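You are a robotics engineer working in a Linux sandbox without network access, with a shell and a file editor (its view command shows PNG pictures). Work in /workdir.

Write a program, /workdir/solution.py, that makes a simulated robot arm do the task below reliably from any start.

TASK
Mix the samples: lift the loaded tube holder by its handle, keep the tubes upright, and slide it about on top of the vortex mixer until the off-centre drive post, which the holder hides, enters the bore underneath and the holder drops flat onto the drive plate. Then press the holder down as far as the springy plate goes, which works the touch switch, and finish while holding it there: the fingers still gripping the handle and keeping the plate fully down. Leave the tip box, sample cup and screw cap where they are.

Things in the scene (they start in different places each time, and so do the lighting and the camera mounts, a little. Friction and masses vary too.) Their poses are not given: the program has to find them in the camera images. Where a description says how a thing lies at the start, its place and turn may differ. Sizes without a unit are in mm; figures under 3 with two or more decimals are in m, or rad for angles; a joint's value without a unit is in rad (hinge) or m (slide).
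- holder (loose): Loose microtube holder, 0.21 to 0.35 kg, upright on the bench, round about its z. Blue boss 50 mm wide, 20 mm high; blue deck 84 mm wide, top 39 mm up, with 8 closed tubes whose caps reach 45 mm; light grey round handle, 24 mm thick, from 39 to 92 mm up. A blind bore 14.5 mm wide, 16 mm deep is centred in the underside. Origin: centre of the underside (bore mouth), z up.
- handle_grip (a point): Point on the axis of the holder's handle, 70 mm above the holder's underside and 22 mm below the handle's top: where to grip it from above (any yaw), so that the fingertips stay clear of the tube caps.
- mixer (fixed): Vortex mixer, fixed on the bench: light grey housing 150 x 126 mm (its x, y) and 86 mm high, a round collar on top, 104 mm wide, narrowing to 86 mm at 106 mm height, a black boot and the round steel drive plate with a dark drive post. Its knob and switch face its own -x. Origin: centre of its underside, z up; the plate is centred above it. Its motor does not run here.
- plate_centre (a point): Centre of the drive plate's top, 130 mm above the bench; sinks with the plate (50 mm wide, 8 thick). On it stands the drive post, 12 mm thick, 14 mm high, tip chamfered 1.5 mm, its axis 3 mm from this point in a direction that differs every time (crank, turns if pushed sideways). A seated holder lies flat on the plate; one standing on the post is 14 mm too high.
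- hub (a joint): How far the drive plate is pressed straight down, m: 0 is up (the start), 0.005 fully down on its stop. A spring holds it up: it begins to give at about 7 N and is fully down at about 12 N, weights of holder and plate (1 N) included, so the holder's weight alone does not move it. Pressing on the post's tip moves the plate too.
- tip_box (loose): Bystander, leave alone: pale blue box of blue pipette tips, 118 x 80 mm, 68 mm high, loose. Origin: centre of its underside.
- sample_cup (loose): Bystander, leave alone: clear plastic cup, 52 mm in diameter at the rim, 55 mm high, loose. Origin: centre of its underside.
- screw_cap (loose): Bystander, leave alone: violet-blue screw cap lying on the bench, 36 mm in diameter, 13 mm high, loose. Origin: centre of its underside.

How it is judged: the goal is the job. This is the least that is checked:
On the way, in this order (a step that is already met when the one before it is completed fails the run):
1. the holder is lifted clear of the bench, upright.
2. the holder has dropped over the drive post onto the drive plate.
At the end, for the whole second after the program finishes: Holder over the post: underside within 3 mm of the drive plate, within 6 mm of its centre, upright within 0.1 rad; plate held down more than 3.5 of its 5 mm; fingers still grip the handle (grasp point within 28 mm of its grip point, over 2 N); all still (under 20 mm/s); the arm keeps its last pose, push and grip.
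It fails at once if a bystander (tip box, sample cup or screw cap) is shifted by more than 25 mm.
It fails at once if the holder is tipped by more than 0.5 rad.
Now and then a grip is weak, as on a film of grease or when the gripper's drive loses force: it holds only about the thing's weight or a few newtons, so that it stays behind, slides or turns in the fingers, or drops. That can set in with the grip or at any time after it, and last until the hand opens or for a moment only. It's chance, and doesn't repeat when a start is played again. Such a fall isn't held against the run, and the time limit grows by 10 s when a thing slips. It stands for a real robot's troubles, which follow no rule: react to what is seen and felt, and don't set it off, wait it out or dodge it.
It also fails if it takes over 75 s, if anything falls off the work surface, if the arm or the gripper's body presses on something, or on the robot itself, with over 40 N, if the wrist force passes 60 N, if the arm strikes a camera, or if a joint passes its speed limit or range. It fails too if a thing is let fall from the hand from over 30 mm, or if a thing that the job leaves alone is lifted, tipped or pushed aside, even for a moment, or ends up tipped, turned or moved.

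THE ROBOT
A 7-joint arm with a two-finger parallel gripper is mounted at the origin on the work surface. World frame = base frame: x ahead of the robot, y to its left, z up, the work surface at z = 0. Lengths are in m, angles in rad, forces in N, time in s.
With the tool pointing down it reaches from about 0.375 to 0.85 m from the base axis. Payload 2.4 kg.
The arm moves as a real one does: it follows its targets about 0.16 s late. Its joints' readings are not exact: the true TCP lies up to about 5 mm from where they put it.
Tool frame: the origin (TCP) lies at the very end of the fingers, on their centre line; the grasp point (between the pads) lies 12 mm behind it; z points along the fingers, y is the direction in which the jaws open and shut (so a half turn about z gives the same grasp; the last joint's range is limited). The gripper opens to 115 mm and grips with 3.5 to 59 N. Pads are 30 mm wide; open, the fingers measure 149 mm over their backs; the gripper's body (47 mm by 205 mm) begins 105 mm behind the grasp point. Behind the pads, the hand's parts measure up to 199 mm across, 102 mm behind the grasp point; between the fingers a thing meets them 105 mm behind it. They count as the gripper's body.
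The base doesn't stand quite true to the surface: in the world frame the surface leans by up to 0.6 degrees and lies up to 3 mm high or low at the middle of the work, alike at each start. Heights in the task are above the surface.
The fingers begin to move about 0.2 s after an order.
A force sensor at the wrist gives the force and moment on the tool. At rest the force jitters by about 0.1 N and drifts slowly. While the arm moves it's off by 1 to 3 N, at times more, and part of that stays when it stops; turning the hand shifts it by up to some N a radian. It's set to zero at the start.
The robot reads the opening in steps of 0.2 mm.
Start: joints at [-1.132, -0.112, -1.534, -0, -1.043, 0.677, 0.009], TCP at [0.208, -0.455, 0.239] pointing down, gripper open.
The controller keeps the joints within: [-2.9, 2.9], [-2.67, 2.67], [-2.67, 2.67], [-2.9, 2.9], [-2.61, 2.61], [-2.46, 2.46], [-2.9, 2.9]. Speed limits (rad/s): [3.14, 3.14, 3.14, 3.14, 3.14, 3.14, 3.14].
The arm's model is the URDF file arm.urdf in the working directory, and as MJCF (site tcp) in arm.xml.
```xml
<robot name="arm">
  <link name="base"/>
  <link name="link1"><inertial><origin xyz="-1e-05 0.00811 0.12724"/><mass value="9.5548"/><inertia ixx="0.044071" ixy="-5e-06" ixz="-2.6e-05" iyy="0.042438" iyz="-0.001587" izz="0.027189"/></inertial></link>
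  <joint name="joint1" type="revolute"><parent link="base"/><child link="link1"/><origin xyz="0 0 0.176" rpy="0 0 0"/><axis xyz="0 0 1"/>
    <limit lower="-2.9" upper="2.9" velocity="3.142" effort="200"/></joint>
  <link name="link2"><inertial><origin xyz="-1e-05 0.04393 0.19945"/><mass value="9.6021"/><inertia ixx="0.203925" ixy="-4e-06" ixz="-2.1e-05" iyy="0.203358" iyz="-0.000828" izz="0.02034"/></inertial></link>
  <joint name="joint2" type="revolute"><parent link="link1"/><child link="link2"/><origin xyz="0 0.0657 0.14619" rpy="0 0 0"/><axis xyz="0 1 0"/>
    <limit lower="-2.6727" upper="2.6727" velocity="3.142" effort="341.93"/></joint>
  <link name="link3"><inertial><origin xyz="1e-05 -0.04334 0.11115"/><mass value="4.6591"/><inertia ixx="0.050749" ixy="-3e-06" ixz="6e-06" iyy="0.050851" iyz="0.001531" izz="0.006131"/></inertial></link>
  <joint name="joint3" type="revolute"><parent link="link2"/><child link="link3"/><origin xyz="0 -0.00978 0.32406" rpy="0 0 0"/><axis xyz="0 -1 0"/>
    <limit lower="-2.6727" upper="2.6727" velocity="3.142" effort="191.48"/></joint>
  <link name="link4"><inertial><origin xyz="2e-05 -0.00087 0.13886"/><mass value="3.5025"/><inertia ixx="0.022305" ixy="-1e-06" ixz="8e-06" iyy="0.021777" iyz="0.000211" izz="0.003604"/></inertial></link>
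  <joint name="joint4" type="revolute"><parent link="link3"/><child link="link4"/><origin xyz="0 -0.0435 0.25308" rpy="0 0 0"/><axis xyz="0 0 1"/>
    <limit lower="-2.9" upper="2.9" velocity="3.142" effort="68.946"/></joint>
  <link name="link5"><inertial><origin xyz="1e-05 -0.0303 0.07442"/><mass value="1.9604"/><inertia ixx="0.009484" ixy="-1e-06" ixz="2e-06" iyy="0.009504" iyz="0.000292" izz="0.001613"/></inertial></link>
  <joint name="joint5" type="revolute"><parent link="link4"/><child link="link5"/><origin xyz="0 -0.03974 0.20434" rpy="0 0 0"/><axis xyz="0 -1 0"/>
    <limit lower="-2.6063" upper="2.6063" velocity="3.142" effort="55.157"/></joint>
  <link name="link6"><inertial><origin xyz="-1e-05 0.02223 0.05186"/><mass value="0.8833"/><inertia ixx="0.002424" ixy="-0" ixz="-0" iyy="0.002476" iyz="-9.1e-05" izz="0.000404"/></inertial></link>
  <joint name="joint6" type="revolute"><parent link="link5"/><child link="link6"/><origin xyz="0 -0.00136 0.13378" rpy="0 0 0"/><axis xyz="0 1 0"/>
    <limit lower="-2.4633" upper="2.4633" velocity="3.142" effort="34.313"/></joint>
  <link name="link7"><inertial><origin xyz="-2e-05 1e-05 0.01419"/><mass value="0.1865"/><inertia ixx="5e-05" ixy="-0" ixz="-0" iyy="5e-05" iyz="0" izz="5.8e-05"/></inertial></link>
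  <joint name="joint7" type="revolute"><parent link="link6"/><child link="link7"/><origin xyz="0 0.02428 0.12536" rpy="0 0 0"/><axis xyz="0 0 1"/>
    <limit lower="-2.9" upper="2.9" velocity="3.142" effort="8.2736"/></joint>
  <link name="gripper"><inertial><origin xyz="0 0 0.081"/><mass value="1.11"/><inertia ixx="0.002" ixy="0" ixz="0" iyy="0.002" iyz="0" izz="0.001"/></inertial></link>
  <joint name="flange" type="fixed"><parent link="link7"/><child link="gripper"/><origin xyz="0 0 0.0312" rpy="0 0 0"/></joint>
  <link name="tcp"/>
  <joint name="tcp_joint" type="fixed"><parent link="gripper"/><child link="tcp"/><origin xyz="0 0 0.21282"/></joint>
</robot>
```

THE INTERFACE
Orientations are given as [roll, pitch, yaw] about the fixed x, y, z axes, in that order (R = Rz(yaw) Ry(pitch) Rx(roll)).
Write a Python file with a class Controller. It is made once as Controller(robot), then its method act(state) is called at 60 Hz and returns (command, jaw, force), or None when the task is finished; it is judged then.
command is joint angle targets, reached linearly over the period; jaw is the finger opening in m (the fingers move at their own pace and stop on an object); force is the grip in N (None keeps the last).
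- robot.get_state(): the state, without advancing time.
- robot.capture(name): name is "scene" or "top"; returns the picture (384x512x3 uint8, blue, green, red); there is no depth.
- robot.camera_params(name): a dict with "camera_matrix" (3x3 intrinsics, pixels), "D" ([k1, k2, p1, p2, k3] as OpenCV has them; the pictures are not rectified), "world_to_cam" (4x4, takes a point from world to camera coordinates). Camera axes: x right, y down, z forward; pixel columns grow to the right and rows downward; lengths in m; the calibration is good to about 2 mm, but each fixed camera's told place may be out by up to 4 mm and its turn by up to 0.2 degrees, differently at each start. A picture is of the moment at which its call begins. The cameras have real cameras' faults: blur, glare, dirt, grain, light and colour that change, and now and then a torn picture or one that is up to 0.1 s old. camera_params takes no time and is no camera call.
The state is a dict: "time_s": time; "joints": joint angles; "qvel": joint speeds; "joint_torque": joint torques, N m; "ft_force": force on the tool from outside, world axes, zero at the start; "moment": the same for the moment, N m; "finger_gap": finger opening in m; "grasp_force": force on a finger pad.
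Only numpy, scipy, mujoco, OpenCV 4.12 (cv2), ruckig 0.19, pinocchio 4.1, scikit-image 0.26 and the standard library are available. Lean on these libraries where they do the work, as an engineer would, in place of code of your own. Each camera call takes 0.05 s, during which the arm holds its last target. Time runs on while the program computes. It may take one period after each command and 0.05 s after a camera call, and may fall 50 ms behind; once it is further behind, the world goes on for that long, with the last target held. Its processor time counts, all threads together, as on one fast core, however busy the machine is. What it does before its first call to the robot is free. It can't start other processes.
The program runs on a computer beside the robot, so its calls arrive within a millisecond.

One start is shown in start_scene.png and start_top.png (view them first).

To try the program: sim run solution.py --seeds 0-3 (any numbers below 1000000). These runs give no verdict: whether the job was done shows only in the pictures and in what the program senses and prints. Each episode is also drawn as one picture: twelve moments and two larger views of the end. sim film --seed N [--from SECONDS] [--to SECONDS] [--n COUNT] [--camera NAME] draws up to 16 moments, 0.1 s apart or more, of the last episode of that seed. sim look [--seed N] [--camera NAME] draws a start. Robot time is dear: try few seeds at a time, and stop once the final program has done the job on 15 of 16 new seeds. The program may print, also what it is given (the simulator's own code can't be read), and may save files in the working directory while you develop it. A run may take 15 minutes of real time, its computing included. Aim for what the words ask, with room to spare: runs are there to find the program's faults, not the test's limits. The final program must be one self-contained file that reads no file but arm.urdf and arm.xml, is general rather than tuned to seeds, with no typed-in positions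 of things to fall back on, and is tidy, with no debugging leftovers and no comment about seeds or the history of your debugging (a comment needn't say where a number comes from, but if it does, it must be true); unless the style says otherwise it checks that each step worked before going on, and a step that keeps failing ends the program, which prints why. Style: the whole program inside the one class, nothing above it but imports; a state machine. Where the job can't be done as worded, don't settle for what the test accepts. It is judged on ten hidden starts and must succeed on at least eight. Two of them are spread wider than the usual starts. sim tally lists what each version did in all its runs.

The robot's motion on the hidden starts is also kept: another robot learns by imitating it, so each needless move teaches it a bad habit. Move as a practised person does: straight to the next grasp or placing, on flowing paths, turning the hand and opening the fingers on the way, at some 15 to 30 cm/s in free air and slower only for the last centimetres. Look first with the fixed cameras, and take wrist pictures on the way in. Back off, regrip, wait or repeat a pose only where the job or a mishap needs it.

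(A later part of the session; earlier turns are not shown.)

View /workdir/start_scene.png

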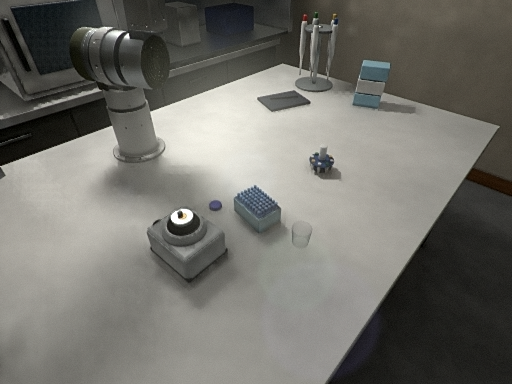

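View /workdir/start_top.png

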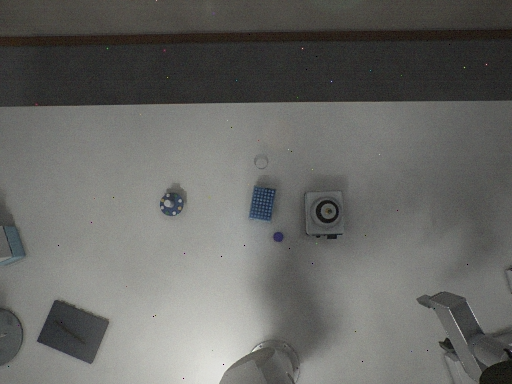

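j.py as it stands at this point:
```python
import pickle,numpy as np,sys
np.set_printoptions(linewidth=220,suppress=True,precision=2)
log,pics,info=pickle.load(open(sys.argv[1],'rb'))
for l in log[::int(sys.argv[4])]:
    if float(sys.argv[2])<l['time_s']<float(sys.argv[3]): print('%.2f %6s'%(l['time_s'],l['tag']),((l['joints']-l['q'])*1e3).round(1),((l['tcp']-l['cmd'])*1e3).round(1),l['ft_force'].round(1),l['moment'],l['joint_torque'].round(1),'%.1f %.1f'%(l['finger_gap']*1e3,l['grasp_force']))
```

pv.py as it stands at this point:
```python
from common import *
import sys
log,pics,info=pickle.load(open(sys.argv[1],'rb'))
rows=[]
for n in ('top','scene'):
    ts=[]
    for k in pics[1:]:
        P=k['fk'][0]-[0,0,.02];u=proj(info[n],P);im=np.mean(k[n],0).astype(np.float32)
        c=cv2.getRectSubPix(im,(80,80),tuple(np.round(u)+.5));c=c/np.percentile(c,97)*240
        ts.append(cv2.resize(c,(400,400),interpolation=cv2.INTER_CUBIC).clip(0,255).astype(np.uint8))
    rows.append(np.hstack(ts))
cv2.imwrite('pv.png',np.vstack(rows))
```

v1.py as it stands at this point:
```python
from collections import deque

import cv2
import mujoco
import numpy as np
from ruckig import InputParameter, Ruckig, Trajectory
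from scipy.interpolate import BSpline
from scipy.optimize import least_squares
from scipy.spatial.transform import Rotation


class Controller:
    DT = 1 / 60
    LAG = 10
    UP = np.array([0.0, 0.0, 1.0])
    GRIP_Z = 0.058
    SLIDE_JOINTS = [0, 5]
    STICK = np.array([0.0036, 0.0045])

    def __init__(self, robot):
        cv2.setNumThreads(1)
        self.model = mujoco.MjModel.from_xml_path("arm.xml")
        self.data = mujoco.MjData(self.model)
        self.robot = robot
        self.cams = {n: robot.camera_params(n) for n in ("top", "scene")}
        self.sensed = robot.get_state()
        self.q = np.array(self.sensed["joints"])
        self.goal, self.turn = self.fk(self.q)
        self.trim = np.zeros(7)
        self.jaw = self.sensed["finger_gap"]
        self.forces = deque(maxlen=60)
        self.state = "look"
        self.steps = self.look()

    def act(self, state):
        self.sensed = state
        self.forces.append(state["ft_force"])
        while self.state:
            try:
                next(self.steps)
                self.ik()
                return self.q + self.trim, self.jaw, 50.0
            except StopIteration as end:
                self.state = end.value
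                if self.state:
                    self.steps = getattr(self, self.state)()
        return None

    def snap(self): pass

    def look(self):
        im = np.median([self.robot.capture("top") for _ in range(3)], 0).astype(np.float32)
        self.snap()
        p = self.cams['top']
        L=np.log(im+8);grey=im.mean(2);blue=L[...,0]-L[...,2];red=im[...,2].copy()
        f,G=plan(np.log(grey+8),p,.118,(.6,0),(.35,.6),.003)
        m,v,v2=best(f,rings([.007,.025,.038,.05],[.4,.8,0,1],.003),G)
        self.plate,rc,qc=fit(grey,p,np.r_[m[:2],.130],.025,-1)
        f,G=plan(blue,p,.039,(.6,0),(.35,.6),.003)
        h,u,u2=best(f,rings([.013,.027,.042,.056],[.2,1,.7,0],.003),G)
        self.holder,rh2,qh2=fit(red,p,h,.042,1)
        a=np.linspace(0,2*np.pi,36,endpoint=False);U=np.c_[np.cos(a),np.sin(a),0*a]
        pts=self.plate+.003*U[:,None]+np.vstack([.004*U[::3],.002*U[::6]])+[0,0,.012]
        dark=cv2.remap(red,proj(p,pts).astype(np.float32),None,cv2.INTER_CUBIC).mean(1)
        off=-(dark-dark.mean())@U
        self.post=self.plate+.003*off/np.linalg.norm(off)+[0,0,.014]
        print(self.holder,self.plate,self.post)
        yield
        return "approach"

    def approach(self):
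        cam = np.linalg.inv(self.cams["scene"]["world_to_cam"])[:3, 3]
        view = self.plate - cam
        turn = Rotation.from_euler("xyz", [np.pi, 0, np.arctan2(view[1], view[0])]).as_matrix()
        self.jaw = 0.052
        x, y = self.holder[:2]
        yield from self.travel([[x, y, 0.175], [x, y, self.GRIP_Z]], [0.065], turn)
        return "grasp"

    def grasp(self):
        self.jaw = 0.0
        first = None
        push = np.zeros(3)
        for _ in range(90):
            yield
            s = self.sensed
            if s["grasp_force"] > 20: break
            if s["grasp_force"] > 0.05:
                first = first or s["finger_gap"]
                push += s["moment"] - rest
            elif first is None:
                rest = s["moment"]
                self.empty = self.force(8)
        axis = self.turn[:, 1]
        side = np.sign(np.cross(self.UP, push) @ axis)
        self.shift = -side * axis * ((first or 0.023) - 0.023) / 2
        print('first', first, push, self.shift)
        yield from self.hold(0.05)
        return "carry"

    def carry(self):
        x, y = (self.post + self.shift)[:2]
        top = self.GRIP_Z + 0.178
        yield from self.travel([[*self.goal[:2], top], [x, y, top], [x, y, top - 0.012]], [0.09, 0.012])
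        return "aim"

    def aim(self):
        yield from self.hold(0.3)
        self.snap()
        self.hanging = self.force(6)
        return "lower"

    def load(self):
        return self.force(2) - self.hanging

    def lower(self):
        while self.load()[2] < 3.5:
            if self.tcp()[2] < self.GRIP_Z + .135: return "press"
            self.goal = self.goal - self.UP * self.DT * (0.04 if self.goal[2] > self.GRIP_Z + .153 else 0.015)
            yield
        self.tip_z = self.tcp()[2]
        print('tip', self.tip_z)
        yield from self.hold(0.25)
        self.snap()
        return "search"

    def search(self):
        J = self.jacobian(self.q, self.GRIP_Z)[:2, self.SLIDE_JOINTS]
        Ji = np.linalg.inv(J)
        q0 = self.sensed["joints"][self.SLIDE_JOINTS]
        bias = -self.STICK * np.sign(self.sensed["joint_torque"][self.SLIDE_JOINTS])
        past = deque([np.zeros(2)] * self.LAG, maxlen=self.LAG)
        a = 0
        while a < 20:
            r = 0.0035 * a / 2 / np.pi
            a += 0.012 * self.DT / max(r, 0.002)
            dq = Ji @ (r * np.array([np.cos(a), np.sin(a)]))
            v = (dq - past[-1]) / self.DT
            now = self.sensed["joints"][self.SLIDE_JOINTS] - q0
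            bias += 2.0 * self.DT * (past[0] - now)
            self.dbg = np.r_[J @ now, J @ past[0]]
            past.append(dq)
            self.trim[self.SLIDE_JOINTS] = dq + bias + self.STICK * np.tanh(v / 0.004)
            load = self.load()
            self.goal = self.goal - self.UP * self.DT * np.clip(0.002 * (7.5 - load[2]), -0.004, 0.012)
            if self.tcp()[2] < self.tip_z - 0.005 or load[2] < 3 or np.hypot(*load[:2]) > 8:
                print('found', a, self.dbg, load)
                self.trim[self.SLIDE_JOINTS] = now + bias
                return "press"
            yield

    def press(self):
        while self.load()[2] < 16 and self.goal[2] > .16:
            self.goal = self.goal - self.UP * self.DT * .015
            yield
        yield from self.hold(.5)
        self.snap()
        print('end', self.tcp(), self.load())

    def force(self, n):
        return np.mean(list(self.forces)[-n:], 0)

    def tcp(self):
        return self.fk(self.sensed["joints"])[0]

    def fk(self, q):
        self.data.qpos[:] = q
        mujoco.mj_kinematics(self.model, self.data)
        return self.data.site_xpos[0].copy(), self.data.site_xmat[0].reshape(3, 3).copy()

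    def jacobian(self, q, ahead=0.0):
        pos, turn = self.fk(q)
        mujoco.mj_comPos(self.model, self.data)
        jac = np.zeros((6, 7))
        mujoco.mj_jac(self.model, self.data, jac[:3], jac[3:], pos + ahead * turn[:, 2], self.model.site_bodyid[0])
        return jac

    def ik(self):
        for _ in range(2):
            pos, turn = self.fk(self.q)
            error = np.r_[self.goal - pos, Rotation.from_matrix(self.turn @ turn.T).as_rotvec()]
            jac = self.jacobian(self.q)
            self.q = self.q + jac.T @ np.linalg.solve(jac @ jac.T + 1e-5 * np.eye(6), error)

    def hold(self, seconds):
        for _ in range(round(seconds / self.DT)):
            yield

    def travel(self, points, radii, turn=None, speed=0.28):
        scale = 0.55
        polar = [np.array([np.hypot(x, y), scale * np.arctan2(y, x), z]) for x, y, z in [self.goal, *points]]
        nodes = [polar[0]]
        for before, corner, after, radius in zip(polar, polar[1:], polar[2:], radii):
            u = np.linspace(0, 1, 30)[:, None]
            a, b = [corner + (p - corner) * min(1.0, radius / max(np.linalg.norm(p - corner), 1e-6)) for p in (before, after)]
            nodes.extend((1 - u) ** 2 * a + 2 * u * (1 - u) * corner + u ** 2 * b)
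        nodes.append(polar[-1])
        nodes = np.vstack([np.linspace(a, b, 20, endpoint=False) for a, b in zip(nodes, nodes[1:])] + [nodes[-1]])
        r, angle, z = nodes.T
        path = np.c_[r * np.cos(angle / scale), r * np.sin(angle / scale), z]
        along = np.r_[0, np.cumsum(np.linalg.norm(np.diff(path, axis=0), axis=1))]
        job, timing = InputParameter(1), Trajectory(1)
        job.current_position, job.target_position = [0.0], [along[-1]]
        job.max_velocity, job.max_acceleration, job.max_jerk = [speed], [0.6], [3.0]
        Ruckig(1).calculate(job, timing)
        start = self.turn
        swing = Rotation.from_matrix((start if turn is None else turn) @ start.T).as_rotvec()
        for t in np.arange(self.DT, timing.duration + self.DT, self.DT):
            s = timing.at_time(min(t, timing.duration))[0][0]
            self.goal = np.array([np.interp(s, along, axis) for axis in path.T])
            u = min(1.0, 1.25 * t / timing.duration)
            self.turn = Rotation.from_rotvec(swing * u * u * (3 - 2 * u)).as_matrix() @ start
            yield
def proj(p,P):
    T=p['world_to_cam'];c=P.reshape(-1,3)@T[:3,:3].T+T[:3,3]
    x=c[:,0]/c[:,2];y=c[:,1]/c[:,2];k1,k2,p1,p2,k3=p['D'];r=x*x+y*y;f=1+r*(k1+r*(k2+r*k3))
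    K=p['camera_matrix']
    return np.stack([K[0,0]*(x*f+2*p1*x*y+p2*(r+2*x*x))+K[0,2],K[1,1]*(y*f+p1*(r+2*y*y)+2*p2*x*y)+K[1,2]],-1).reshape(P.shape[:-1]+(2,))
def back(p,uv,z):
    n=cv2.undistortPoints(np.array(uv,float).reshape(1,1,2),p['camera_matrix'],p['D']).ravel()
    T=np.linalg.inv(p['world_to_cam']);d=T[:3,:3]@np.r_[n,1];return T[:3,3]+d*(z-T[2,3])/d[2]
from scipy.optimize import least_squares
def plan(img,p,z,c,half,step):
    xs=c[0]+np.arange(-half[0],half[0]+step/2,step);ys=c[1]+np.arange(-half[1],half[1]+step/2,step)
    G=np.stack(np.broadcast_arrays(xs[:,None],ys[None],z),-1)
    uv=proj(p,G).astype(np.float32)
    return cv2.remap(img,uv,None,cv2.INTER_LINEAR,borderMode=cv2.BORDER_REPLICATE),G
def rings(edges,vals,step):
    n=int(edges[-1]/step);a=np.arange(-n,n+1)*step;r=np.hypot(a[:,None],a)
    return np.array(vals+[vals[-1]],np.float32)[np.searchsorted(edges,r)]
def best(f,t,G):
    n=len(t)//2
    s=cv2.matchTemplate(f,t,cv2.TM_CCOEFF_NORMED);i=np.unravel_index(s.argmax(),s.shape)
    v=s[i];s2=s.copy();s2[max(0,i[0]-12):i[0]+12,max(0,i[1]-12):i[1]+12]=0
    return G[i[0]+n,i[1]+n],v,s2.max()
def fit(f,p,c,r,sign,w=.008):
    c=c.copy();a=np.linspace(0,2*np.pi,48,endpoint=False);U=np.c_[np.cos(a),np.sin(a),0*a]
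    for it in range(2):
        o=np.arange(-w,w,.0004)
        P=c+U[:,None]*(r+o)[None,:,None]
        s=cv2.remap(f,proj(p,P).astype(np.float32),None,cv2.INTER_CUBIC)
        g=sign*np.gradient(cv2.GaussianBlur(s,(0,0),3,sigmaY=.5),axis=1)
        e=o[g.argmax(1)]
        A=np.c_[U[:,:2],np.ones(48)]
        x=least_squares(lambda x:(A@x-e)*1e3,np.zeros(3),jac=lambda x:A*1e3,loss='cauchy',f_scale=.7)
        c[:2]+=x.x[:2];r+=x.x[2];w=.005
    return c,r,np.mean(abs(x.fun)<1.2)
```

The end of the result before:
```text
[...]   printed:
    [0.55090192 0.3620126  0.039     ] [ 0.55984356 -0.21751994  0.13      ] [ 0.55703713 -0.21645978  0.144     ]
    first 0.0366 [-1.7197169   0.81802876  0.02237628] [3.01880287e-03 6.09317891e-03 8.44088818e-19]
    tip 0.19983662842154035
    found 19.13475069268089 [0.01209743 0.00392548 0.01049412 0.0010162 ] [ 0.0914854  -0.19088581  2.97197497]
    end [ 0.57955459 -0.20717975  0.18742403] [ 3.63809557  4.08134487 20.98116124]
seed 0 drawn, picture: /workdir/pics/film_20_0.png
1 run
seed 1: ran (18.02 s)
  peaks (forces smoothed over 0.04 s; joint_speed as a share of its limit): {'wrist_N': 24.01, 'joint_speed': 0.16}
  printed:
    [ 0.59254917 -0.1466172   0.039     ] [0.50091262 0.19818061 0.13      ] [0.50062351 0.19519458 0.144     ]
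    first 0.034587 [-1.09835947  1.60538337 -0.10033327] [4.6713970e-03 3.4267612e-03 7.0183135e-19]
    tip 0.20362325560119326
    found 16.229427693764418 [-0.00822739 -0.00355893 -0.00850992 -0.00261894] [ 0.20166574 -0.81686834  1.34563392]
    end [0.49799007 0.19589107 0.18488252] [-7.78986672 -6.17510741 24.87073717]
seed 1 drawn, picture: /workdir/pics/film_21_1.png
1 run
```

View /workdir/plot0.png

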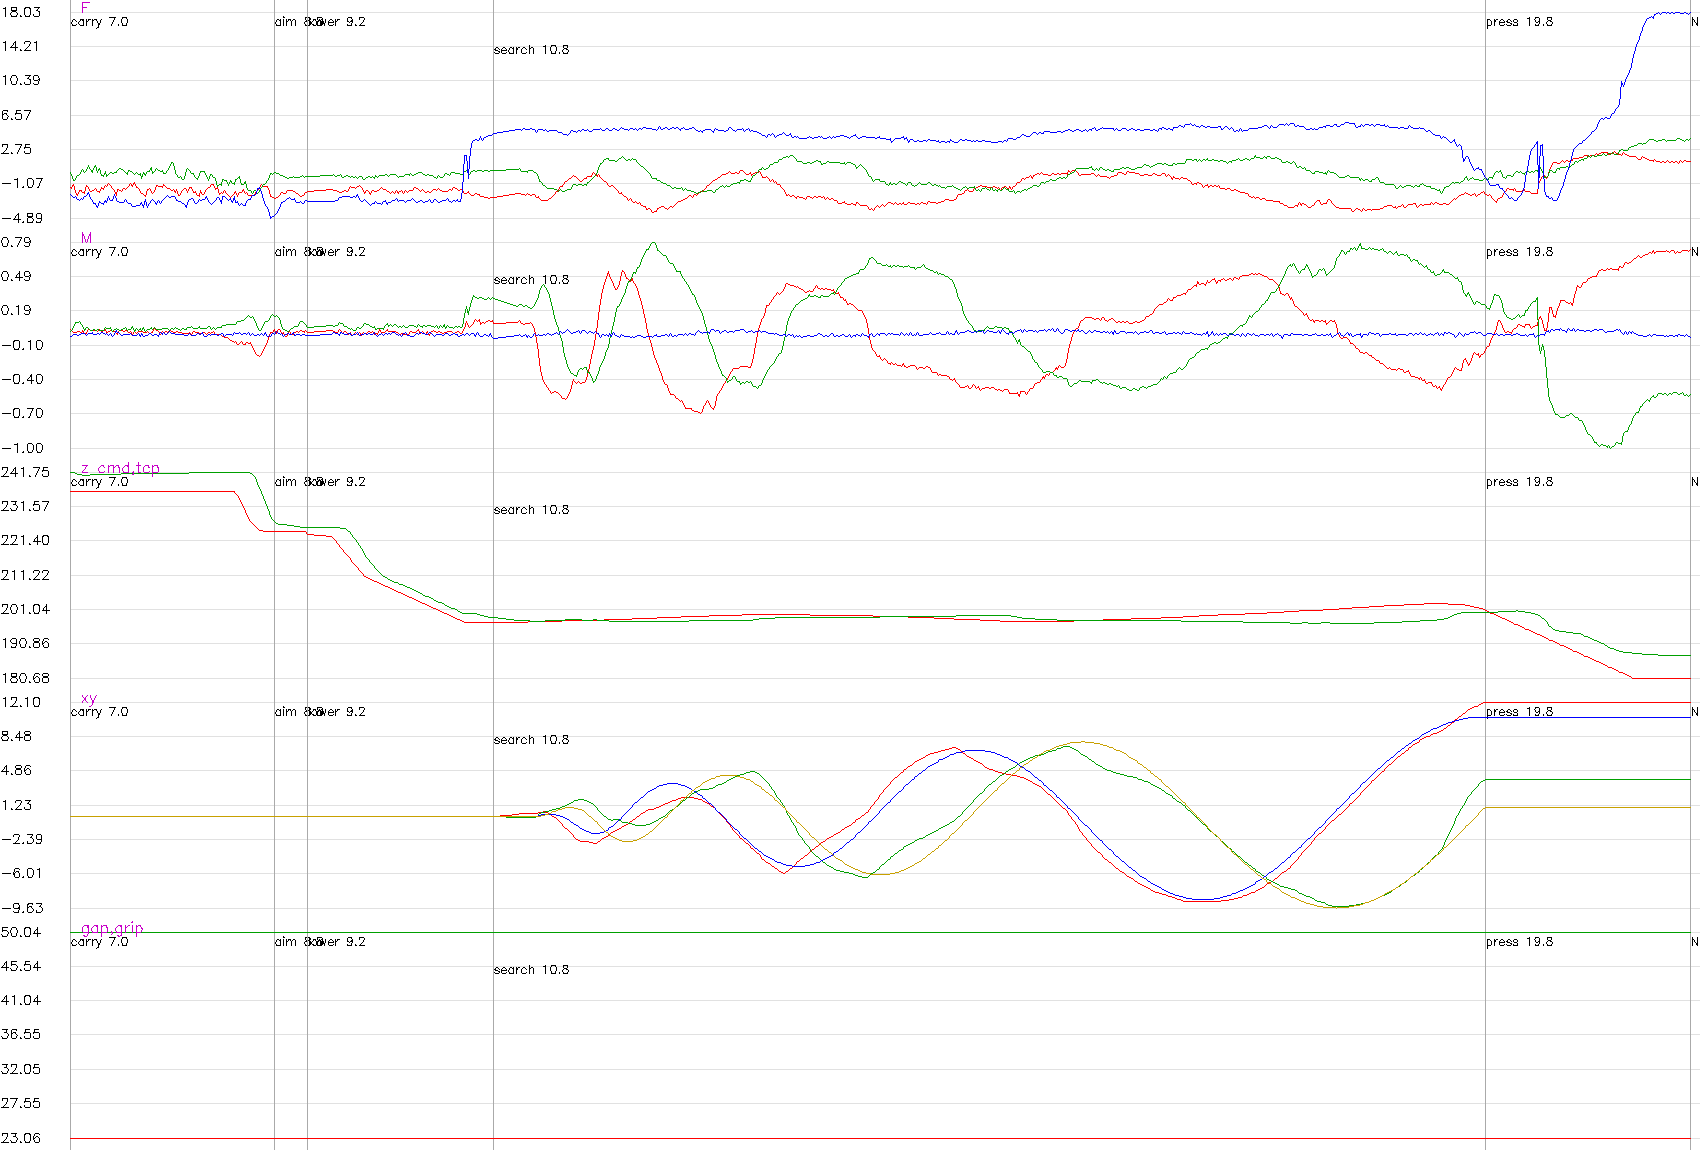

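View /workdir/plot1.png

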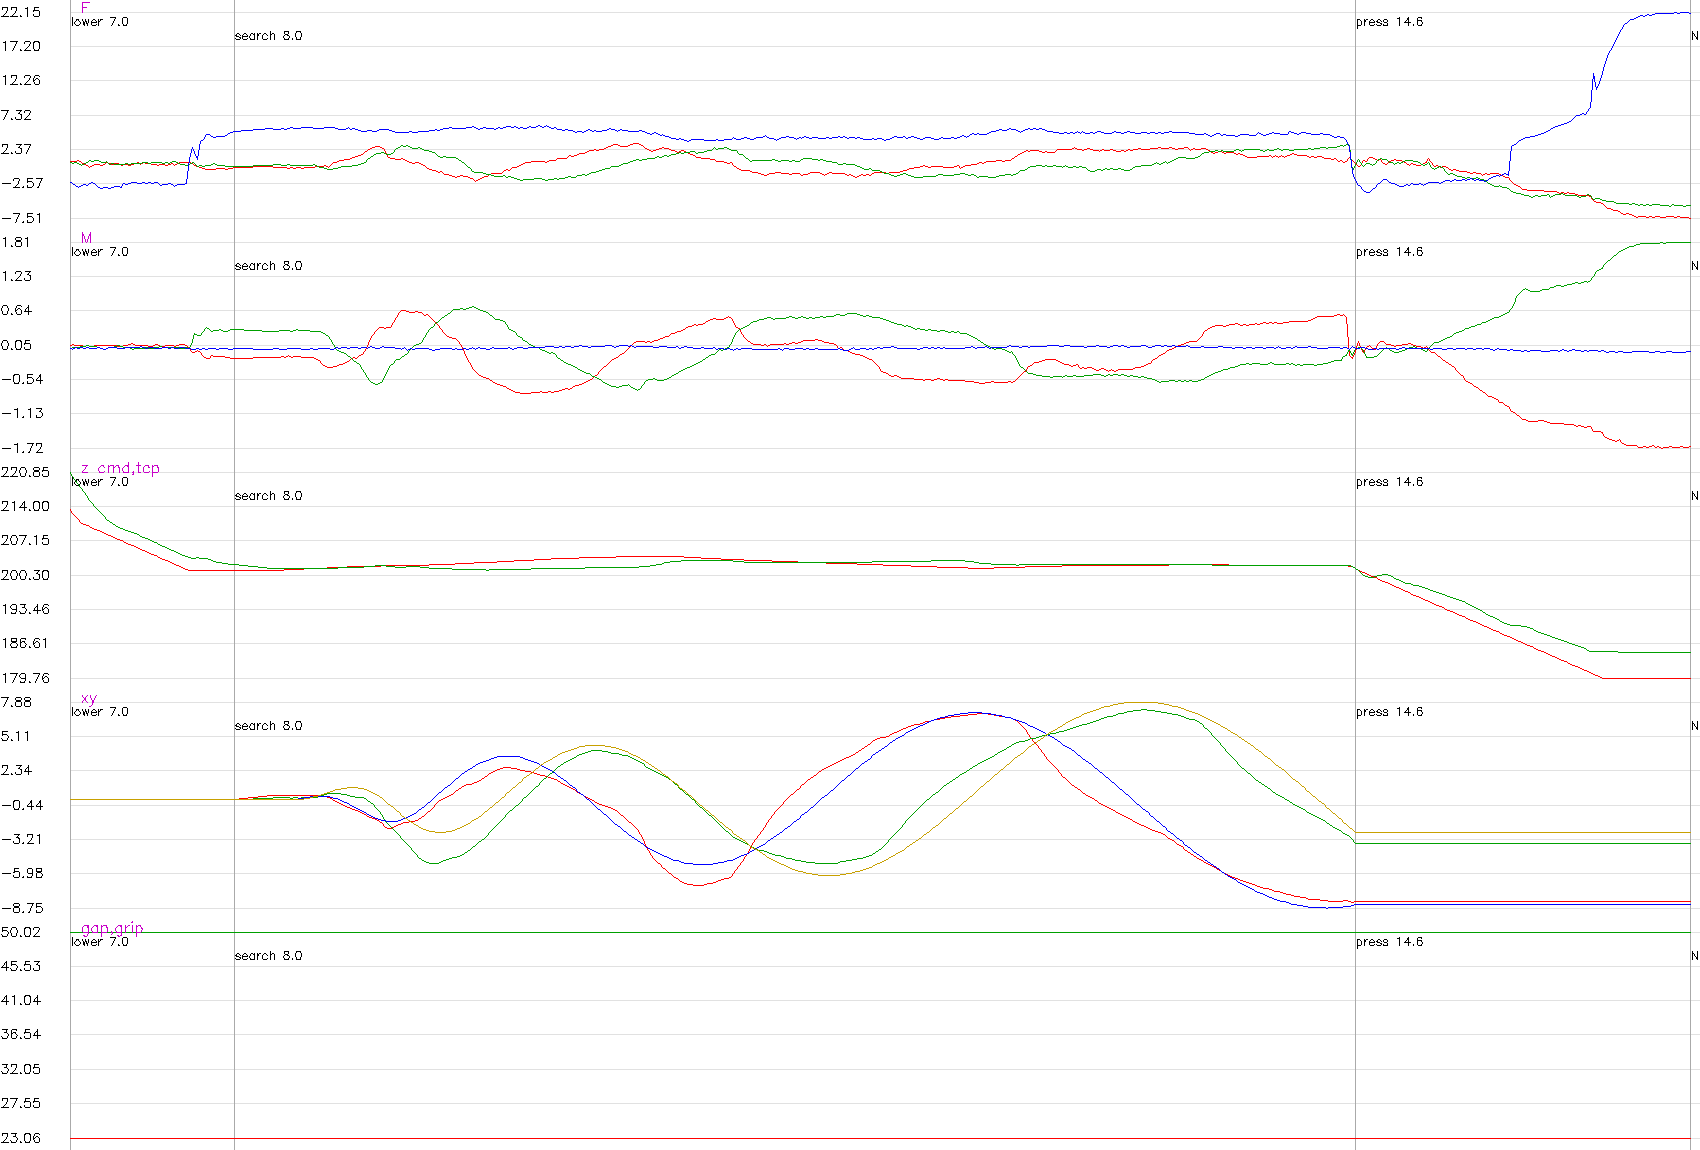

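```bash
cd /workdir; python3 j.py logs/a0.pkl 4.5 11.2 9;echo; python3 j.py logs/a1.pkl 5.5 8.4 9; python3 j.py logs/a1.pkl 14.3 17 6; python3 pv.py logs/a1.pkl; sed -i 's/self.shift = -side/self.shift = side/' v1.py
```

View /workdir/pv.png

```text
4.55 approach [ -3.5 -23.5  45.9   2.6 -23.5  45.3  -7.4] [ 1.4 -0.4 38.2] [-1.7  1.8 -0.7] [ 0.11  0.09 -0.02] [  1.2 -42.6  28.3  -4.2   4.6  -1.4   0.3] 52.0 0.0
4.70 approach [ -1.6 -16.   24.5   1.3 -17.5  29.8  -1.1] [-1.6 -1.6 22.2] [-2.2 -0.7 -0.8] [ 0.    0.05 -0.01] [  7.8 -51.2  34.3  -4.2   4.8  -1.4   0.3] 52.0 0.0
4.85 approach [-1.5 -7.4 10.   0.6 -7.6 12.7 -0.1] [-0.3 -1.1  9.6] [-1.7 -0.5 -1. ] [ 0.02  0.04 -0.02] [  8.7 -50.9  32.6  -4.2   4.5  -1.3   0.3] 52.0 0.0
5.00  grasp [-1.4 -1.4  2.2  0.1 -1.7  2.9  0. ] [ 0.2 -0.9  2. ] [-1.9 -0.4 -0.6] [-0.    0.03 -0.03] [  9.  -50.1  31.9  -4.1   4.5  -1.3   0.3] 52.0 0.0
5.15  grasp [-0.4 -1.   1.3  0.1 -0.   0.4  0. ] [0.8 0.3 1.4] [-2.1 -0.2 -0.2] [ 0.01  0.05 -0.01] [  8.3 -46.1  29.7  -4.2   4.4  -1.3   0.3] 52.0 0.0
5.30  grasp [-0.1 -1.   0.6  0.1  0.   0.2  0. ] [0.5 0.3 1. ] [-1.8 -0.2 -0.2] [ 0.01  0.05 -0.  ] [  8.4 -45.1  30.   -4.2   4.4  -1.4   0.3] 42.5 0.0
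5.45  grasp [-0.2 -0.4  0.2 -0.6 -0.2  0.5  0. ] [ 0.2 -0.4  0.3] [-2.1 -1.2  1. ] [-0.22  0.12 -0.02] [  8.7 -46.2  30.1  -3.7   4.4  -1.5   0.3] 24.3 0.5
5.60  carry [-0.1  0.2 -0.1 -0.4  0.5 -0.4 -0. ] [ 0.3 -0.1 -0.2] [-2.  -0.3  1. ] [-0.02  0.08 -0.01] [  8.8 -45.6  29.4  -3.8   4.4  -1.6   0.3] 23.1 50.0
5.75  carry [-0.   6.6 -6.6 -0.5  5.4 -8.3  0. ] [ 0.3 -0.1 -7.4] [-1.6 -0.5  0.9] [-0.1   0.03 -0.  ] [  8.9 -56.1  34.4  -3.7   3.4  -0.8   0.3] 23.1 50.0
5.90  carry [ -0.   22.7 -25.8  -0.1  17.3 -28.4   0. ] [ -0.9  -0.7 -27.3] [-0.6  0.3 -4.2] [ 0.17 -0.15 -0.02] [  9.  -92.2  54.7  -3.4  -0.2   2.2   0.3] 23.1 50.0
6.05  carry [ -0.1  29.9 -43.8  -0.2  21.3 -41.8   0. ] [ -3.3  -2.4 -41.5] [-2.1 -0.3 -4.4] [-0.    0.06 -0.  ] [  9.1 -90.6  57.1  -3.3   1.1   1.5   0.3] 23.1 50.0
6.20  carry [  1.2  24.2 -55.9  -0.3  24.9 -56.2   1.2] [  0.3   1.  -44.2] [-1.7 -0.2 -2.9] [ 0.02  0.01 -0.01] [  9.1 -79.1  53.6  -3.2   0.9   1.6   0.3] 23.1 50.0
6.35  carry [ 21.9  18.1 -59.5  -0.3  21.9 -58.   21. ] [ -5.7  13.3 -42.6] [-2.1 -0.3 -2.6] [ 0.03  0.02 -0.01] [-11.9 -77.8  53.2  -3.2   1.1   1.6  -0.3] 23.1 50.0
6.50  carry [ 57.4  13.4 -38.7   0.3  16.5 -40.9  49.8] [-15.1  35.1 -28.5] [-3.6  1.1 -2.6] [0.17 0.16 0.  ] [-18.6 -74.5  48.5  -3.2   1.2   1.4  -0.3] 23.1 50.0
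6.65  carry [ 72.4  11.5  -7.8  -0.2  10.7 -15.2  66.3] [-16.4  44.8 -10.7] [-1.2  0.2 -2.1] [ 0.07  0.06 -0.02] [-13.5 -73.1  45.4  -3.2   1.2   1.3  -0.3] 23.1 50.0
6.80  carry [75.5 11.6 11.3 -0.3  6.7  1.7 71.7] [-14.6  47.   -0.6] [-2.1 -0.1 -3. ] [ 0.05  0.03 -0.01] [-11.1 -75.2  43.   -3.2   1.4   1.3  -0.3] 23.1 50.0
6.95  carry [75.9 11.8 21.7 -0.4  6.2  8.1 73. ] [-10.1  48.4   5. ] [-1.5  0.1 -1.8] [ 0.02 -0.02 -0.01] [-10.1 -74.1  29.3  -3.2   1.1  -0.2  -0.3] 23.1 50.0
7.10  carry [76.3 12.1 22.1 -0.3  5.2 12.5 73.6] [-8.8 48.3  4.9] [-1.8  0.3 -2.7] [-0.    0.08 -0.  ] [-10.2 -76.2  32.4  -3.2   1.6  -1.4  -0.3] 23.1 50.0
7.25  carry [76.8 11.9 22.  -0.4  5.5 12.  74.1] [-5.3 48.8  5.1] [-1.9  0.1 -3.8] [ 0.02  0.03 -0.01] [-10.2 -74.7  31.6  -3.2   1.4  -1.3  -0.3] 23.1 50.0
7.40  carry [77.2 11.9 22.  -0.3  5.5 12.  74.6] [-2.  49.   5.1] [-1.8  0.2 -2.3] [ 0.01  0.03 -0.01] [-10.2 -74.   31.9  -3.2   1.4  -1.3  -0.3] 23.1 50.0
7.55  carry [77.7 12.  22.1 -0.3  5.6 12.  75.1] [ 1.3 49.   5.2] [-1.1  0.3 -3.2] [ 0.01  0.03 -0.  ] [-10.2 -73.1  31.9  -3.2   1.4  -1.3  -0.3] 23.1 50.0
7.70  carry [78.2 11.9 22.1 -0.3  5.6 12.  75.6] [ 4.7 48.8  5.3] [-1.7  0.3 -3.7] [ 0.01  0.03 -0.02] [-10.2 -72.6  31.8  -3.2   1.4  -1.3  -0.3] 23.1 50.0
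7.85  carry [78.8 11.7 22.  -0.3  5.6 11.9 76.1] [ 8.  48.4  5.4] [-1.1  0.1 -2.8] [0.01 0.04 0.  ] [-10.2 -71.9  31.7  -3.2   1.4  -1.3  -0.3] 23.1 50.0
8.00  carry [79.3 11.5 21.8 -0.3  5.6 11.7 76.7] [11.2 47.7  5.4] [-2.3 -0.2 -3. ] [ 0.01  0.02 -0.01] [-10.2 -71.1  31.8  -3.2   1.3  -1.3  -0.3] 23.1 50.0
8.15  carry [79.8 11.6 22.  -0.3  5.7 11.7 77.2] [14.6 46.8  5.5] [-2.3 -0.6 -3.2] [ 0.    0.04 -0.01] [-10.2 -70.2  31.8  -3.2   1.3  -1.3  -0.3] 23.1 50.0
8.30  carry [77.8 11.2 21.6 -0.4  5.6 11.5 75.2] [17.2 44.2  5.6] [-1.1 -0.4 -3.1] [ 0.01  0.04 -0.01] [ -9.9 -69.2  31.9  -3.2   1.3  -1.3  -0.3] 23.1 50.0
8.45  carry [62.7  8.2 18.6 -0.6  4.4 10.3 61.1] [15.9 34.3  5.7] [-2.6 -0.7 -2.7] [-0.07  0.07 -0.02] [ -6.8 -67.8  32.1  -3.2   1.4  -1.4  -0.3] 23.1 50.0
8.60  carry [34.4  2.1 25.1 -0.8 -0.4 18.  33.9] [ 9.8 18.1 12.5] [-2.1 -1.4 -3.1] [-0.09  0.13 -0.01] [ -4.5 -64.6  29.4  -3.1   1.5  -1.6  -0.3] 23.1 50.0
8.75  carry [ 7.6 -2.1 16.6 -0.9 -2.5 11.5  8.1] [ 3.   3.3 10.1] [-1.4 -1.1 -2.8] [-0.15  0.07 -0.02] [ -3.2 -61.1  31.2  -2.6   2.4  -1.2  -0.3] 23.1 50.0
8.90    aim [ 2.7 -1.8  2.4 -0.3 -2.9  3.7  1.5] [-1.   1.9  2.1] [-2.3 -0.2 -3.7] [ 0.02  0.11 -0.01] [ -8.2 -54.8  35.3  -2.3   4.1  -1.4  -0.3] 23.1 50.0
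9.05    aim [ 1.8 -2.   1.2 -0.3 -2.7  0.9  0.3] [-0.5  1.2  1.6] [-2.2 -0.4 -3.2] [ 0.02  0.06 -0.01] [ -9.  -48.8  32.3  -2.1   5.4  -1.4  -0.3] 23.1 50.0
9.40  lower [ 0.3 -2.4  4.7 -0.3 -1.7  4.1  0. ] [-0.1  0.   3.9] [-1.8 -0.2 -2.9] [ 0.    0.07 -0.01] [ -8.9 -35.3  32.   -1.6   5.2  -1.5  -0.3] 23.1 50.0
9.55  lower [ 0.1 -3.2 11.1 -0.4 -2.4  8.4  0. ] [ 0.7 -0.4  7.8] [-1.5 -0.3 -2.6] [-0.02  0.04 -0.02] [ -9.  -32.1  29.8  -1.4   4.9  -1.3  -0.3] 23.1 50.0
9.70  lower [-0.  -1.5  9.1 -0.3 -2.9  8.4 -0. ] [-0.5 -0.   5.6] [-1.9 -0.3 -3.3] [ 0.01  0.08 -0.  ] [ -8.9 -35.8  32.6  -1.2   5.3  -1.5  -0.3] 23.1 50.0
9.85  lower [-0.  -0.4  4.4 -0.3 -1.5  4.4  0. ] [-0.4 -0.   2.5] [-1.7 -0.1 -3. ] [ 0.01  0.06 -0.01] [ -8.9 -36.3  33.3  -1.    5.2  -1.4  -0.3] 23.1 50.0
10.00  lower [-0.  -0.7  4.2 -0.3 -1.1  3.6  0. ] [ 0.  -0.2  2.6] [-1.8 -0.3 -2.9] [-0.01  0.05 -0.03] [ -8.8 -34.8  32.   -0.8   5.   -1.3  -0.3] 23.1 50.0
10.15  lower [-0.  -0.7  4.2 -0.3 -1.1  3.6  0. ] [-0.  -0.2  2.6] [-1.7  0.2 -3. ] [ 0.03  0.08 -0.01] [ -8.8 -34.9  32.2  -0.6   5.1  -1.4  -0.3] 23.1 50.0
10.30  lower [-0.  -0.7  4.  -0.3 -1.1  3.5  0. ] [-0.  -0.2  2.5] [-1.7 -0.4 -2.8] [ 0.02  0.04 -0.03] [ -8.8 -35.1  32.2  -0.5   5.1  -1.4  -0.3] 23.1 50.0
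10.45  lower [-0.  -0.7  4.  -0.3 -1.2  3.5  0. ] [-0.  -0.2  2.5] [-1.9  0.1 -3.2] [ 0.01  0.05 -0.01] [ -8.7 -35.1  32.2  -0.3   5.1  -1.4  -0.3] 23.1 50.0
10.60  lower [ 0.  -1.   4.  -0.4 -0.7  3.3  0. ] [ 0.2 -0.3  2.7] [-1.9  0.1 -0.5] [ 0.07  0.16 -0.01] [ -8.7 -33.6  30.1  -0.1   4.9  -1.6  -0.3] 23.1 50.0
10.75  lower [ 0.  -1.2  2.  -0.4  0.   1.3  0.1] [ 0.5 -0.3  1.8] [-2.6  0.4  4.1] [ 0.08  0.29 -0.01] [ -8.7 -29.9  29.3   0.2   4.9  -1.7  -0.3] 23.1 50.0
11.10 search [-7.  -0.3  0.4 -0.4  0.4 -1.3  0.1] [ 0.4 -0.3  0.4] [-2.2  0.2  5. ] [ 0.07  0.23 -0.02] [ -0.7 -30.7  28.4   0.6   4.6  -1.3  -0.4] 23.1 50.0

5.60  carry [-80.7  22.3  31.4  -0.4  10.1  14.9 -81.3] [ 19.  -42.6   5.5] [ 0.4  1.2 -3.2] [ 0.05 -0.02 -0.  ] [  9.9 -63.   31.2  -2.4   1.1  -1.4   0.3] 23.1 50.0
5.75  carry [-76.2  20.6  29.8  -0.3   9.6  14.2 -77. ] [ 20.7 -38.2   5.6] [ 0.8  1.8 -3.1] [ 0.07 -0.    0.01] [  9.  -61.   31.3  -2.4   1.1  -1.4   0.3] 23.1 50.0
5.90  carry [-56.6  14.4  24.5  -0.1   7.1  12.3 -58.5] [ 17.2 -26.9   6. ] [-0.3  1.6 -3. ] [ 0.13  0.04 -0.01] [  5.7 -57.5  31.9  -2.4   1.2  -1.4   0.3] 23.1 50.0
6.05  carry [-22.    2.4  29.6   0.   -0.8  20.2 -25.2] [ 8.1 -9.7 14.6] [-0.1  1.  -1.3] [0.16 0.13 0.01] [  2.1 -50.8  27.6  -2.4   1.3  -1.7   0.3] 23.1 50.0
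6.20  carry [-2.8 -1.5 12.2 -0.1 -2.4  9.1 -4.8] [ 1.3 -1.2  7.2] [-0.4  1.4 -3.1] [0.08 0.06 0.  ] [  5.3 -50.5  34.1  -2.5   2.1  -1.4   0.3] 23.1 50.0
6.35    aim [-1.3 -1.8  2.2 -0.4 -2.1  2.4 -0.7] [-0.4 -1.1  2. ] [ 0.2  0.4 -3.1] [ 0.05 -0.01 -0.  ] [  8.4 -44.6  32.9  -2.3   3.6  -1.3   0.3] 23.1 50.0
6.50    aim [-1.3 -1.7  1.  -0.4 -2.2  0.9 -0. ] [-0.4 -1.1  1.3] [ 0.3  0.4 -2.9] [ 0.03  0.02 -0.01] [  9.5 -39.2  32.3  -2.1   4.6  -1.4   0.3] 23.1 50.0
6.85  lower [-0.2 -2.7  8.1 -0.4 -2.7  6.5  0. ] [ 0.1 -0.3  5.6] [ 0.3  0.7 -2.5] [ 0.03  0.04 -0.02] [  8.5 -25.9  30.2  -1.5   5.   -1.5   0.3] 23.1 50.0
7.00  lower [ 0.  -3.  11.4 -0.4 -3.1  8.9  0. ] [ 0.5 -0.   7.5] [ 0.7  0.5 -2.4] [ 0.04 -0.01 -0.01] [  8.5 -24.5  30.6  -1.3   4.8  -1.4   0.3] 23.1 50.0
7.15  lower [ 0.  -1.3  7.2 -0.4 -2.5  6.5  0. ] [-0.2 -0.3  4.4] [ 0.2  0.8 -2.7] [ 0.05  0.02 -0.02] [  8.6 -26.8  32.6  -1.    4.9  -1.4   0.3] 23.1 50.0
7.30  lower [ 0.  -0.5  4.2 -0.4 -1.6  4.1  0. ] [-0.3 -0.3  2.4] [ 0.1  0.1 -3.1] [ 0.03  0.03 -0.01] [  8.6 -27.   32.6  -0.8   4.9  -1.4   0.3] 23.1 50.0
7.45  lower [ 0.  -0.8  4.4 -0.4 -1.2  3.5  0. ] [ 0.2 -0.1  2.7] [ 0.4  0.5 -2.5] [ 0.03  0.01 -0.01] [  8.5 -25.9  31.6  -0.5   4.8  -1.4   0.3] 23.1 50.0
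7.60  lower [ 0.  -0.7  4.2 -0.4 -1.3  3.5  0. ] [ 0.1 -0.2  2.5] [ 0.3  0.6 -2.7] [ 0.04  0.01 -0.  ] [  8.5 -26.2  31.9  -0.3   4.8  -1.4   0.3] 23.1 50.0
7.75  lower [-0.  -1.   3.8 -0.5 -0.9  3.3  0.1] [ 0.3 -0.2  2.5] [-0.  -0.   0.8] [-0.05  0.2  -0.01] [  8.5 -24.5  29.5  -0.    4.8  -1.7   0.3] 23.1 50.0
7.90  lower [-0.  -1.   1.7 -0.6 -0.2  1.4  0.1] [ 0.3 -0.2  1.5] [-0.4  0.   4.3] [-0.15  0.29 -0.01] [  8.5 -22.2  29.3   0.3   4.8  -1.8   0.3] 23.1 50.0
8.25 search [ 0.8 -0.2  0.3 -0.6  0.3  0.3  0.1] [ 0.4 -0.2  0.3] [-0.3  0.   5.3] [-0.15  0.29 -0.03] [ -0.2 -22.5  28.5   0.9   4.7  -1.6   0.2] 23.1 50.0
14.35 search [ 2.4  0.   0.   1.6 -0.1 -1.1  0.2] [-7.3 -0.4  0. ] [1.3 2.6 4.6] [ 0.54 -0.29 -0.02] [ -9.9 -37.3  28.   -3.2  -0.1   2.1   0.2] 23.1 50.0
14.45 search [ 2.7  0.   0.   1.6 -0.3  1.8  0.2] [-7.4 -1.3  0. ] [0.6 2.7 4.3] [ 0.57 -0.22  0.  ] [ -9.9 -37.3  28.   -3.8  -0.    1.9   0.1] 23.1 50.0
14.55  press [-2.8 -0.1  0.3  0.4 -2.1  5.4  0.3] [-8.1 -3.3  0.1] [ 0.3  0.1 -2.2] [-0.06 -0.03 -0.01] [ -9.4 -37.3  29.   -3.5   0.8   1.2   0.1] 23.1 50.0
14.65  press [-4.1  0.4  0.3  0.4 -3.2  7.1  0.3] [-9.  -4.4 -0.2] [ 1.1  0.  -3.4] [-0.01 -0.17 -0.02] [ -0.6 -37.8  33.9  -4.1   1.6  -0.5   0.1] 23.1 50.0
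14.75  press [-3.8 -0.6  2.9  0.5 -4.   8.3  0.3] [-8.7 -4.   1.7] [ 0.6  0.4 -2.4] [ 0.05 -0.03 -0.01] [  4.2 -36.4  30.   -4.3   2.9  -1.4   0. ] 23.1 50.0
14.85  press [-3.8 -0.7  3.   0.4 -5.   6.5  0.3] [-8.4 -4.   1.7] [ 0.3  0.8 -2.7] [ 0.06 -0.03 -0.  ] [  7.8 -34.5  32.3  -4.2   4.5  -1.3  -0. ] 23.1 50.0
14.95  press [-3.8 -1.3  3.5  0.2 -4.6  5.5  0.3] [-7.6 -3.8  2.3] [ 0.3  0.1 -2.8] [-0.01 -0.05 -0.02] [  9.4 -31.7  31.6  -4.3   4.7  -1.3  -0.1] 23.1 50.0
15.05  press [-2.6 -1.8  3.6 -0.1 -3.9  5.5  0.4] [-7.3 -3.2  2.7] [-0.3 -0.2 -2.5] [-0.16  0.11 -0.01] [  8.5 -28.1  32.   -4.    5.1  -1.6  -0.1] 23.1 50.0
15.15  press [-1.8 -2.2  3.6 -0.7 -3.7  5.8  0.4] [-7.3 -3.   2.9] [-0.7 -1.5 -2.2] [-0.41  0.26 -0.02] [  9.1 -24.6  32.2  -3.6   5.4  -1.9  -0.2] 23.1 50.0
15.25  press [-1.1 -2.   3.7 -1.1 -3.6  6.   0.5] [-7.4 -2.8  2.9] [-0.9 -1.9 -2.1] [-0.66  0.36 -0.02] [  9.4 -25.6  32.1  -3.2   5.8  -2.2  -0.2] 23.1 50.0
15.35  press [-0.7 -1.4  3.6 -1.3 -3.3  5.9  0.6] [-7.4 -2.7  2.5] [-1.1 -2.7 -1.7] [-0.83  0.48 -0.02] [  9.7 -26.5  32.7  -2.8   6.1  -2.5  -0.3] 23.1 50.0
15.45  press [-0.5 -1.1  3.6 -1.4 -3.2  5.9  0.6] [-7.4 -2.6  2.4] [-1.7 -3.3 -1.4] [-1.01  0.6  -0.04] [  9.9 -26.4  32.8  -2.3   6.4  -2.7  -0.4] 23.1 50.0
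15.55  press [-0.3 -1.9  5.  -1.7 -3.5  7.4  0.6] [-7.4 -2.6  3.5] [-3.5 -4.3  4.1] [-1.24  1.03 -0.05] [ 10.1 -22.4  29.9  -1.9   6.8  -3.5  -0.4] 23.1 50.0
15.65  press [-0.3 -1.9  5.1 -1.6 -3.6  7.5  0.6] [-7.4 -2.6  3.6] [-3.6 -4.3  4.7] [-1.25  1.   -0.07] [ 10.2 -23.5  30.5  -1.9   6.8  -3.5  -0.4] 23.1 50.0
15.75  press [-0.3 -2.2  5.4 -1.7 -3.7  7.9  0.6] [-7.4 -2.6  3.9] [-4.  -4.1  5.8] [-1.3   1.07 -0.06] [ 10.2 -22.5  29.8  -1.9   6.9  -3.6  -0.4] 23.1 50.0
15.85  press [-0.3 -2.4  5.7 -1.7 -3.7  8.3  0.6] [-7.4 -2.6  4.2] [-4.1 -4.3  7.2] [-1.34  1.12 -0.04] [ 10.2 -22.1  29.4  -1.9   6.9  -3.7  -0.4] 23.1 50.0
15.95  press [-0.3 -2.6  6.1 -1.7 -3.7  9.   0.7] [-7.4 -2.6  4.5] [-5.  -4.8 13.3] [-1.43  1.22 -0.04] [ 10.2 -21.5  28.8  -1.9   6.8  -3.9  -0.4] 23.1 50.0
16.05  press [-0.3 -3.5  6.6 -1.9 -3.7  9.8  0.7] [-7.3 -2.7  5.2] [-6.1 -5.1 16.6] [-1.57  1.52 -0.06] [ 10.2 -17.6  25.4  -1.9   7.1  -4.5  -0.4] 23.1 50.0
16.15  press [-0.3 -3.8  6.  -1.9 -3.4  9.7  0.8] [-7.3 -2.7  5.1] [-6.9 -5.5 20.7] [-1.67  1.72 -0.08] [ 10.2 -16.6  24.   -1.9   7.2  -4.8  -0.4] 23.1 50.0
16.25  press [-0.3 -3.9  5.9 -2.  -3.3  9.6  0.8] [-7.3 -2.7  5.1] [-7.3 -5.7 21.5] [-1.69  1.78 -0.07] [ 10.2 -16.6  23.4  -1.9   7.3  -4.9  -0.4] 23.1 50.0
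16.35  press [-0.3 -3.9  5.9 -2.  -3.3  9.6  0.8] [-7.3 -2.7  5.1] [-7.4 -5.7 21.9] [-1.72  1.81 -0.08] [ 10.2 -16.6  23.3  -1.9   7.3  -5.   -0.4] 23.1 50.0
16.45  press [-0.3 -3.9  5.9 -2.  -3.3  9.6  0.8] [-7.3 -2.7  5.1] [-7.3 -5.7 22. ] [-1.71  1.8  -0.07] [ 10.2 -16.6  23.3  -1.9   7.3  -5.   -0.4] 23.1 50.0
```

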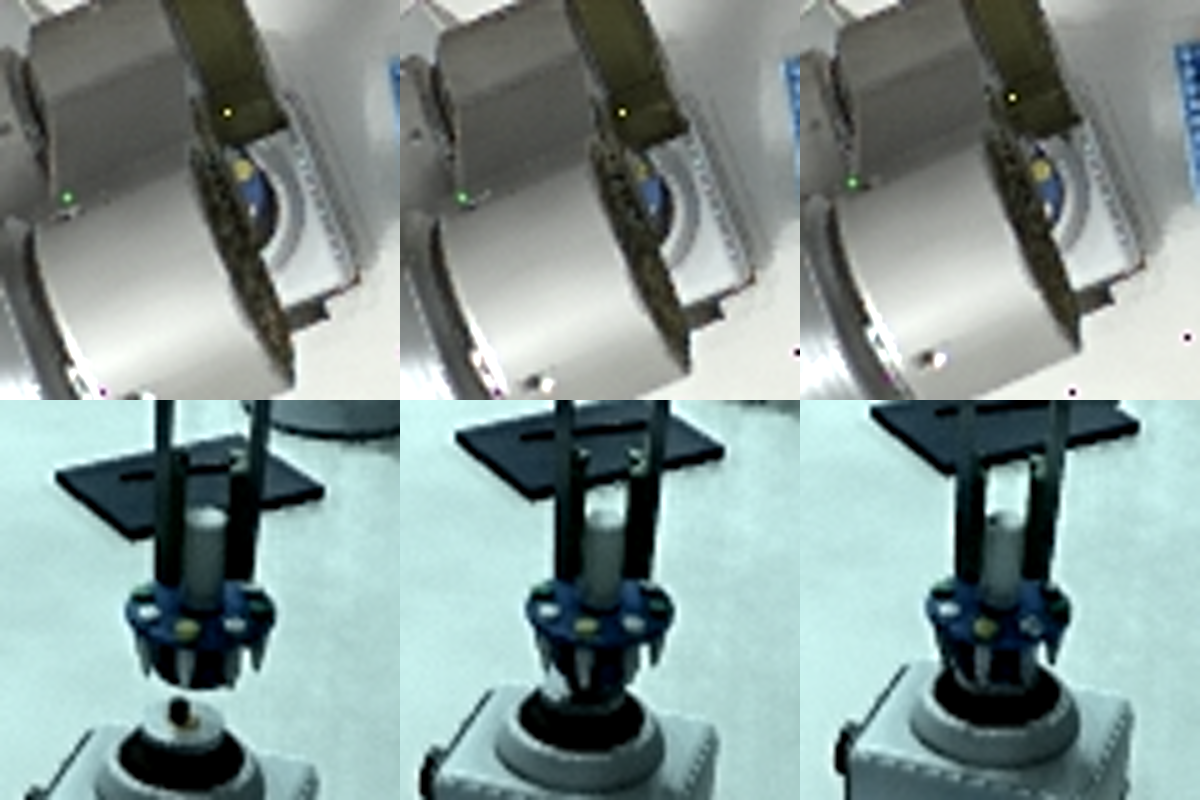

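```bash
cd /workdir; sed -i 's/self.trim\[self.SLIDE_JOINTS\] = now + bias/self.trim[self.SLIDE_JOINTS] = now/; s/-0.004, 0.012)/0, 0.012)/; s/0.002 \* (7.5 - load/0.002 * (7.0 - load/' v1.py; cat v1.py tail.py > dev.py
for s in 0 2 5 7 9 11; do sim run dev.py --seeds $s | grep -v drawn; cp logs/last.pkl logs/b$s.pkl; done
```

```text
seed 0: ran (14.05 s)
  peaks (forces smoothed over 0.04 s; joint_speed as a share of its limit): {'wrist_N': 22.57, 'joint_speed': 0.17}
  printed:
    [0.55090192 0.3620126  0.039     ] [ 0.55984356 -0.21751994  0.13      ] [ 0.55703713 -0.21645978  0.144     ]
    first 0.0366 [-1.7197169   0.81802876  0.02237628] [-3.01880287e-03 -6.09317891e-03 -8.44088818e-19]
    end [ 0.55399474 -0.2222529   0.18071444] [-5.73058218  4.91289492 24.18354088]
1 run
seed 2: ran (13.97 s)
  peaks (forces smoothed over 0.04 s; joint_speed as a share of its limit): {'wrist_N': 21.78, 'joint_speed': 0.16}
  printed:
    [0.65125602 0.21649434 0.039     ] [ 0.51664418 -0.21571961  0.13      ] [ 0.51961736 -0.21531937  0.144     ]
    first 0.0366 [-2.02354976  0.83351645  0.01183722] [-2.65035896e-03 -6.26223581e-03 -8.26859387e-19]
    tip 0.20041202901562086
    found 3.2000000000000015 [-0.00296469  0.00327438 -0.00068842  0.00094577] [0.15474139 0.16817453 0.98111483]
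    end [ 0.51424786 -0.21835276  0.181508  ] [-4.39208629  2.34385875 24.40201167]
1 run
seed 5: ran (11.57 s)
  peaks (forces smoothed over 0.04 s; joint_speed as a share of its limit): {'wrist_N': 22.36, 'joint_speed': 0.15}
  printed:
    [ 0.66339911 -0.23990958  0.039     ] [0.46780342 0.18850121 0.13      ] [0.46485764 0.18793341 0.144     ]
    first 0.028365 [-0.43741821  0.56988944 -0.04653522] [-2.08063431e-03 -1.69315302e-03 -3.24677065e-19]
    end [0.4634947  0.18632152 0.18482986] [-4.23977525 -1.40406688 25.70275698]
1 run
seed 7: ran (11.07 s)
  peaks (forces smoothed over 0.04 s; joint_speed as a share of its limit): {'wrist_N': 22.62, 'joint_speed': 0.17}
  printed:
    [ 0.54549253 -0.06995895  0.039     ] [0.50055204 0.23497828 0.13      ] [0.50331773 0.23381598 0.144     ]
    first 0.024339 [-0.12780257  0.16669742  0.00239903] [-5.51857449e-04 -3.79056205e-04 -8.21015873e-20]
    end [0.50370176 0.23332728 0.18440962] [-1.93179481 -2.7955604  24.86858949]
1 run
seed 9: ran (11.62 s)
  peaks (forces smoothed over 0.04 s; joint_speed as a share of its limit): {'wrist_N': 21.08, 'joint_speed': 0.15}
  printed:
    [ 0.68804491 -0.16549449  0.039     ] [0.56598752 0.24269321 0.13      ] [0.56862496 0.24126356 0.144     ]
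    first 0.040626 [-1.56844877  2.29820868  0.02066094] [-7.46889504e-03 -4.67809532e-03 -1.08029352e-18]
    end [0.56236896 0.23695259 0.18503314] [-0.51440605 -0.33410701 24.71319753]
1 run
seed 11: ran (16.25 s)
  peaks (forces smoothed over 0.04 s; joint_speed as a share of its limit): {'wrist_N': 21.99, 'joint_speed': 0.18}
  printed:
    [0.41239895 0.31471629 0.039     ] [ 0.4916109 -0.2012082  0.13     ] [ 0.49457139 -0.20072291  0.144     ]
    first None [0. 0. 0.] [0. 0. 0.]
    tip 0.19999511793323613
    found 9.494457591191257 [-0.00454661  0.00148243 -0.00479937  0.00157527] [-0.33008978 -0.50928927  1.32687112]
    end [ 0.49107359 -0.20005733  0.18100897] [-4.66043609  1.78649721 24.48582489]
1 run
```

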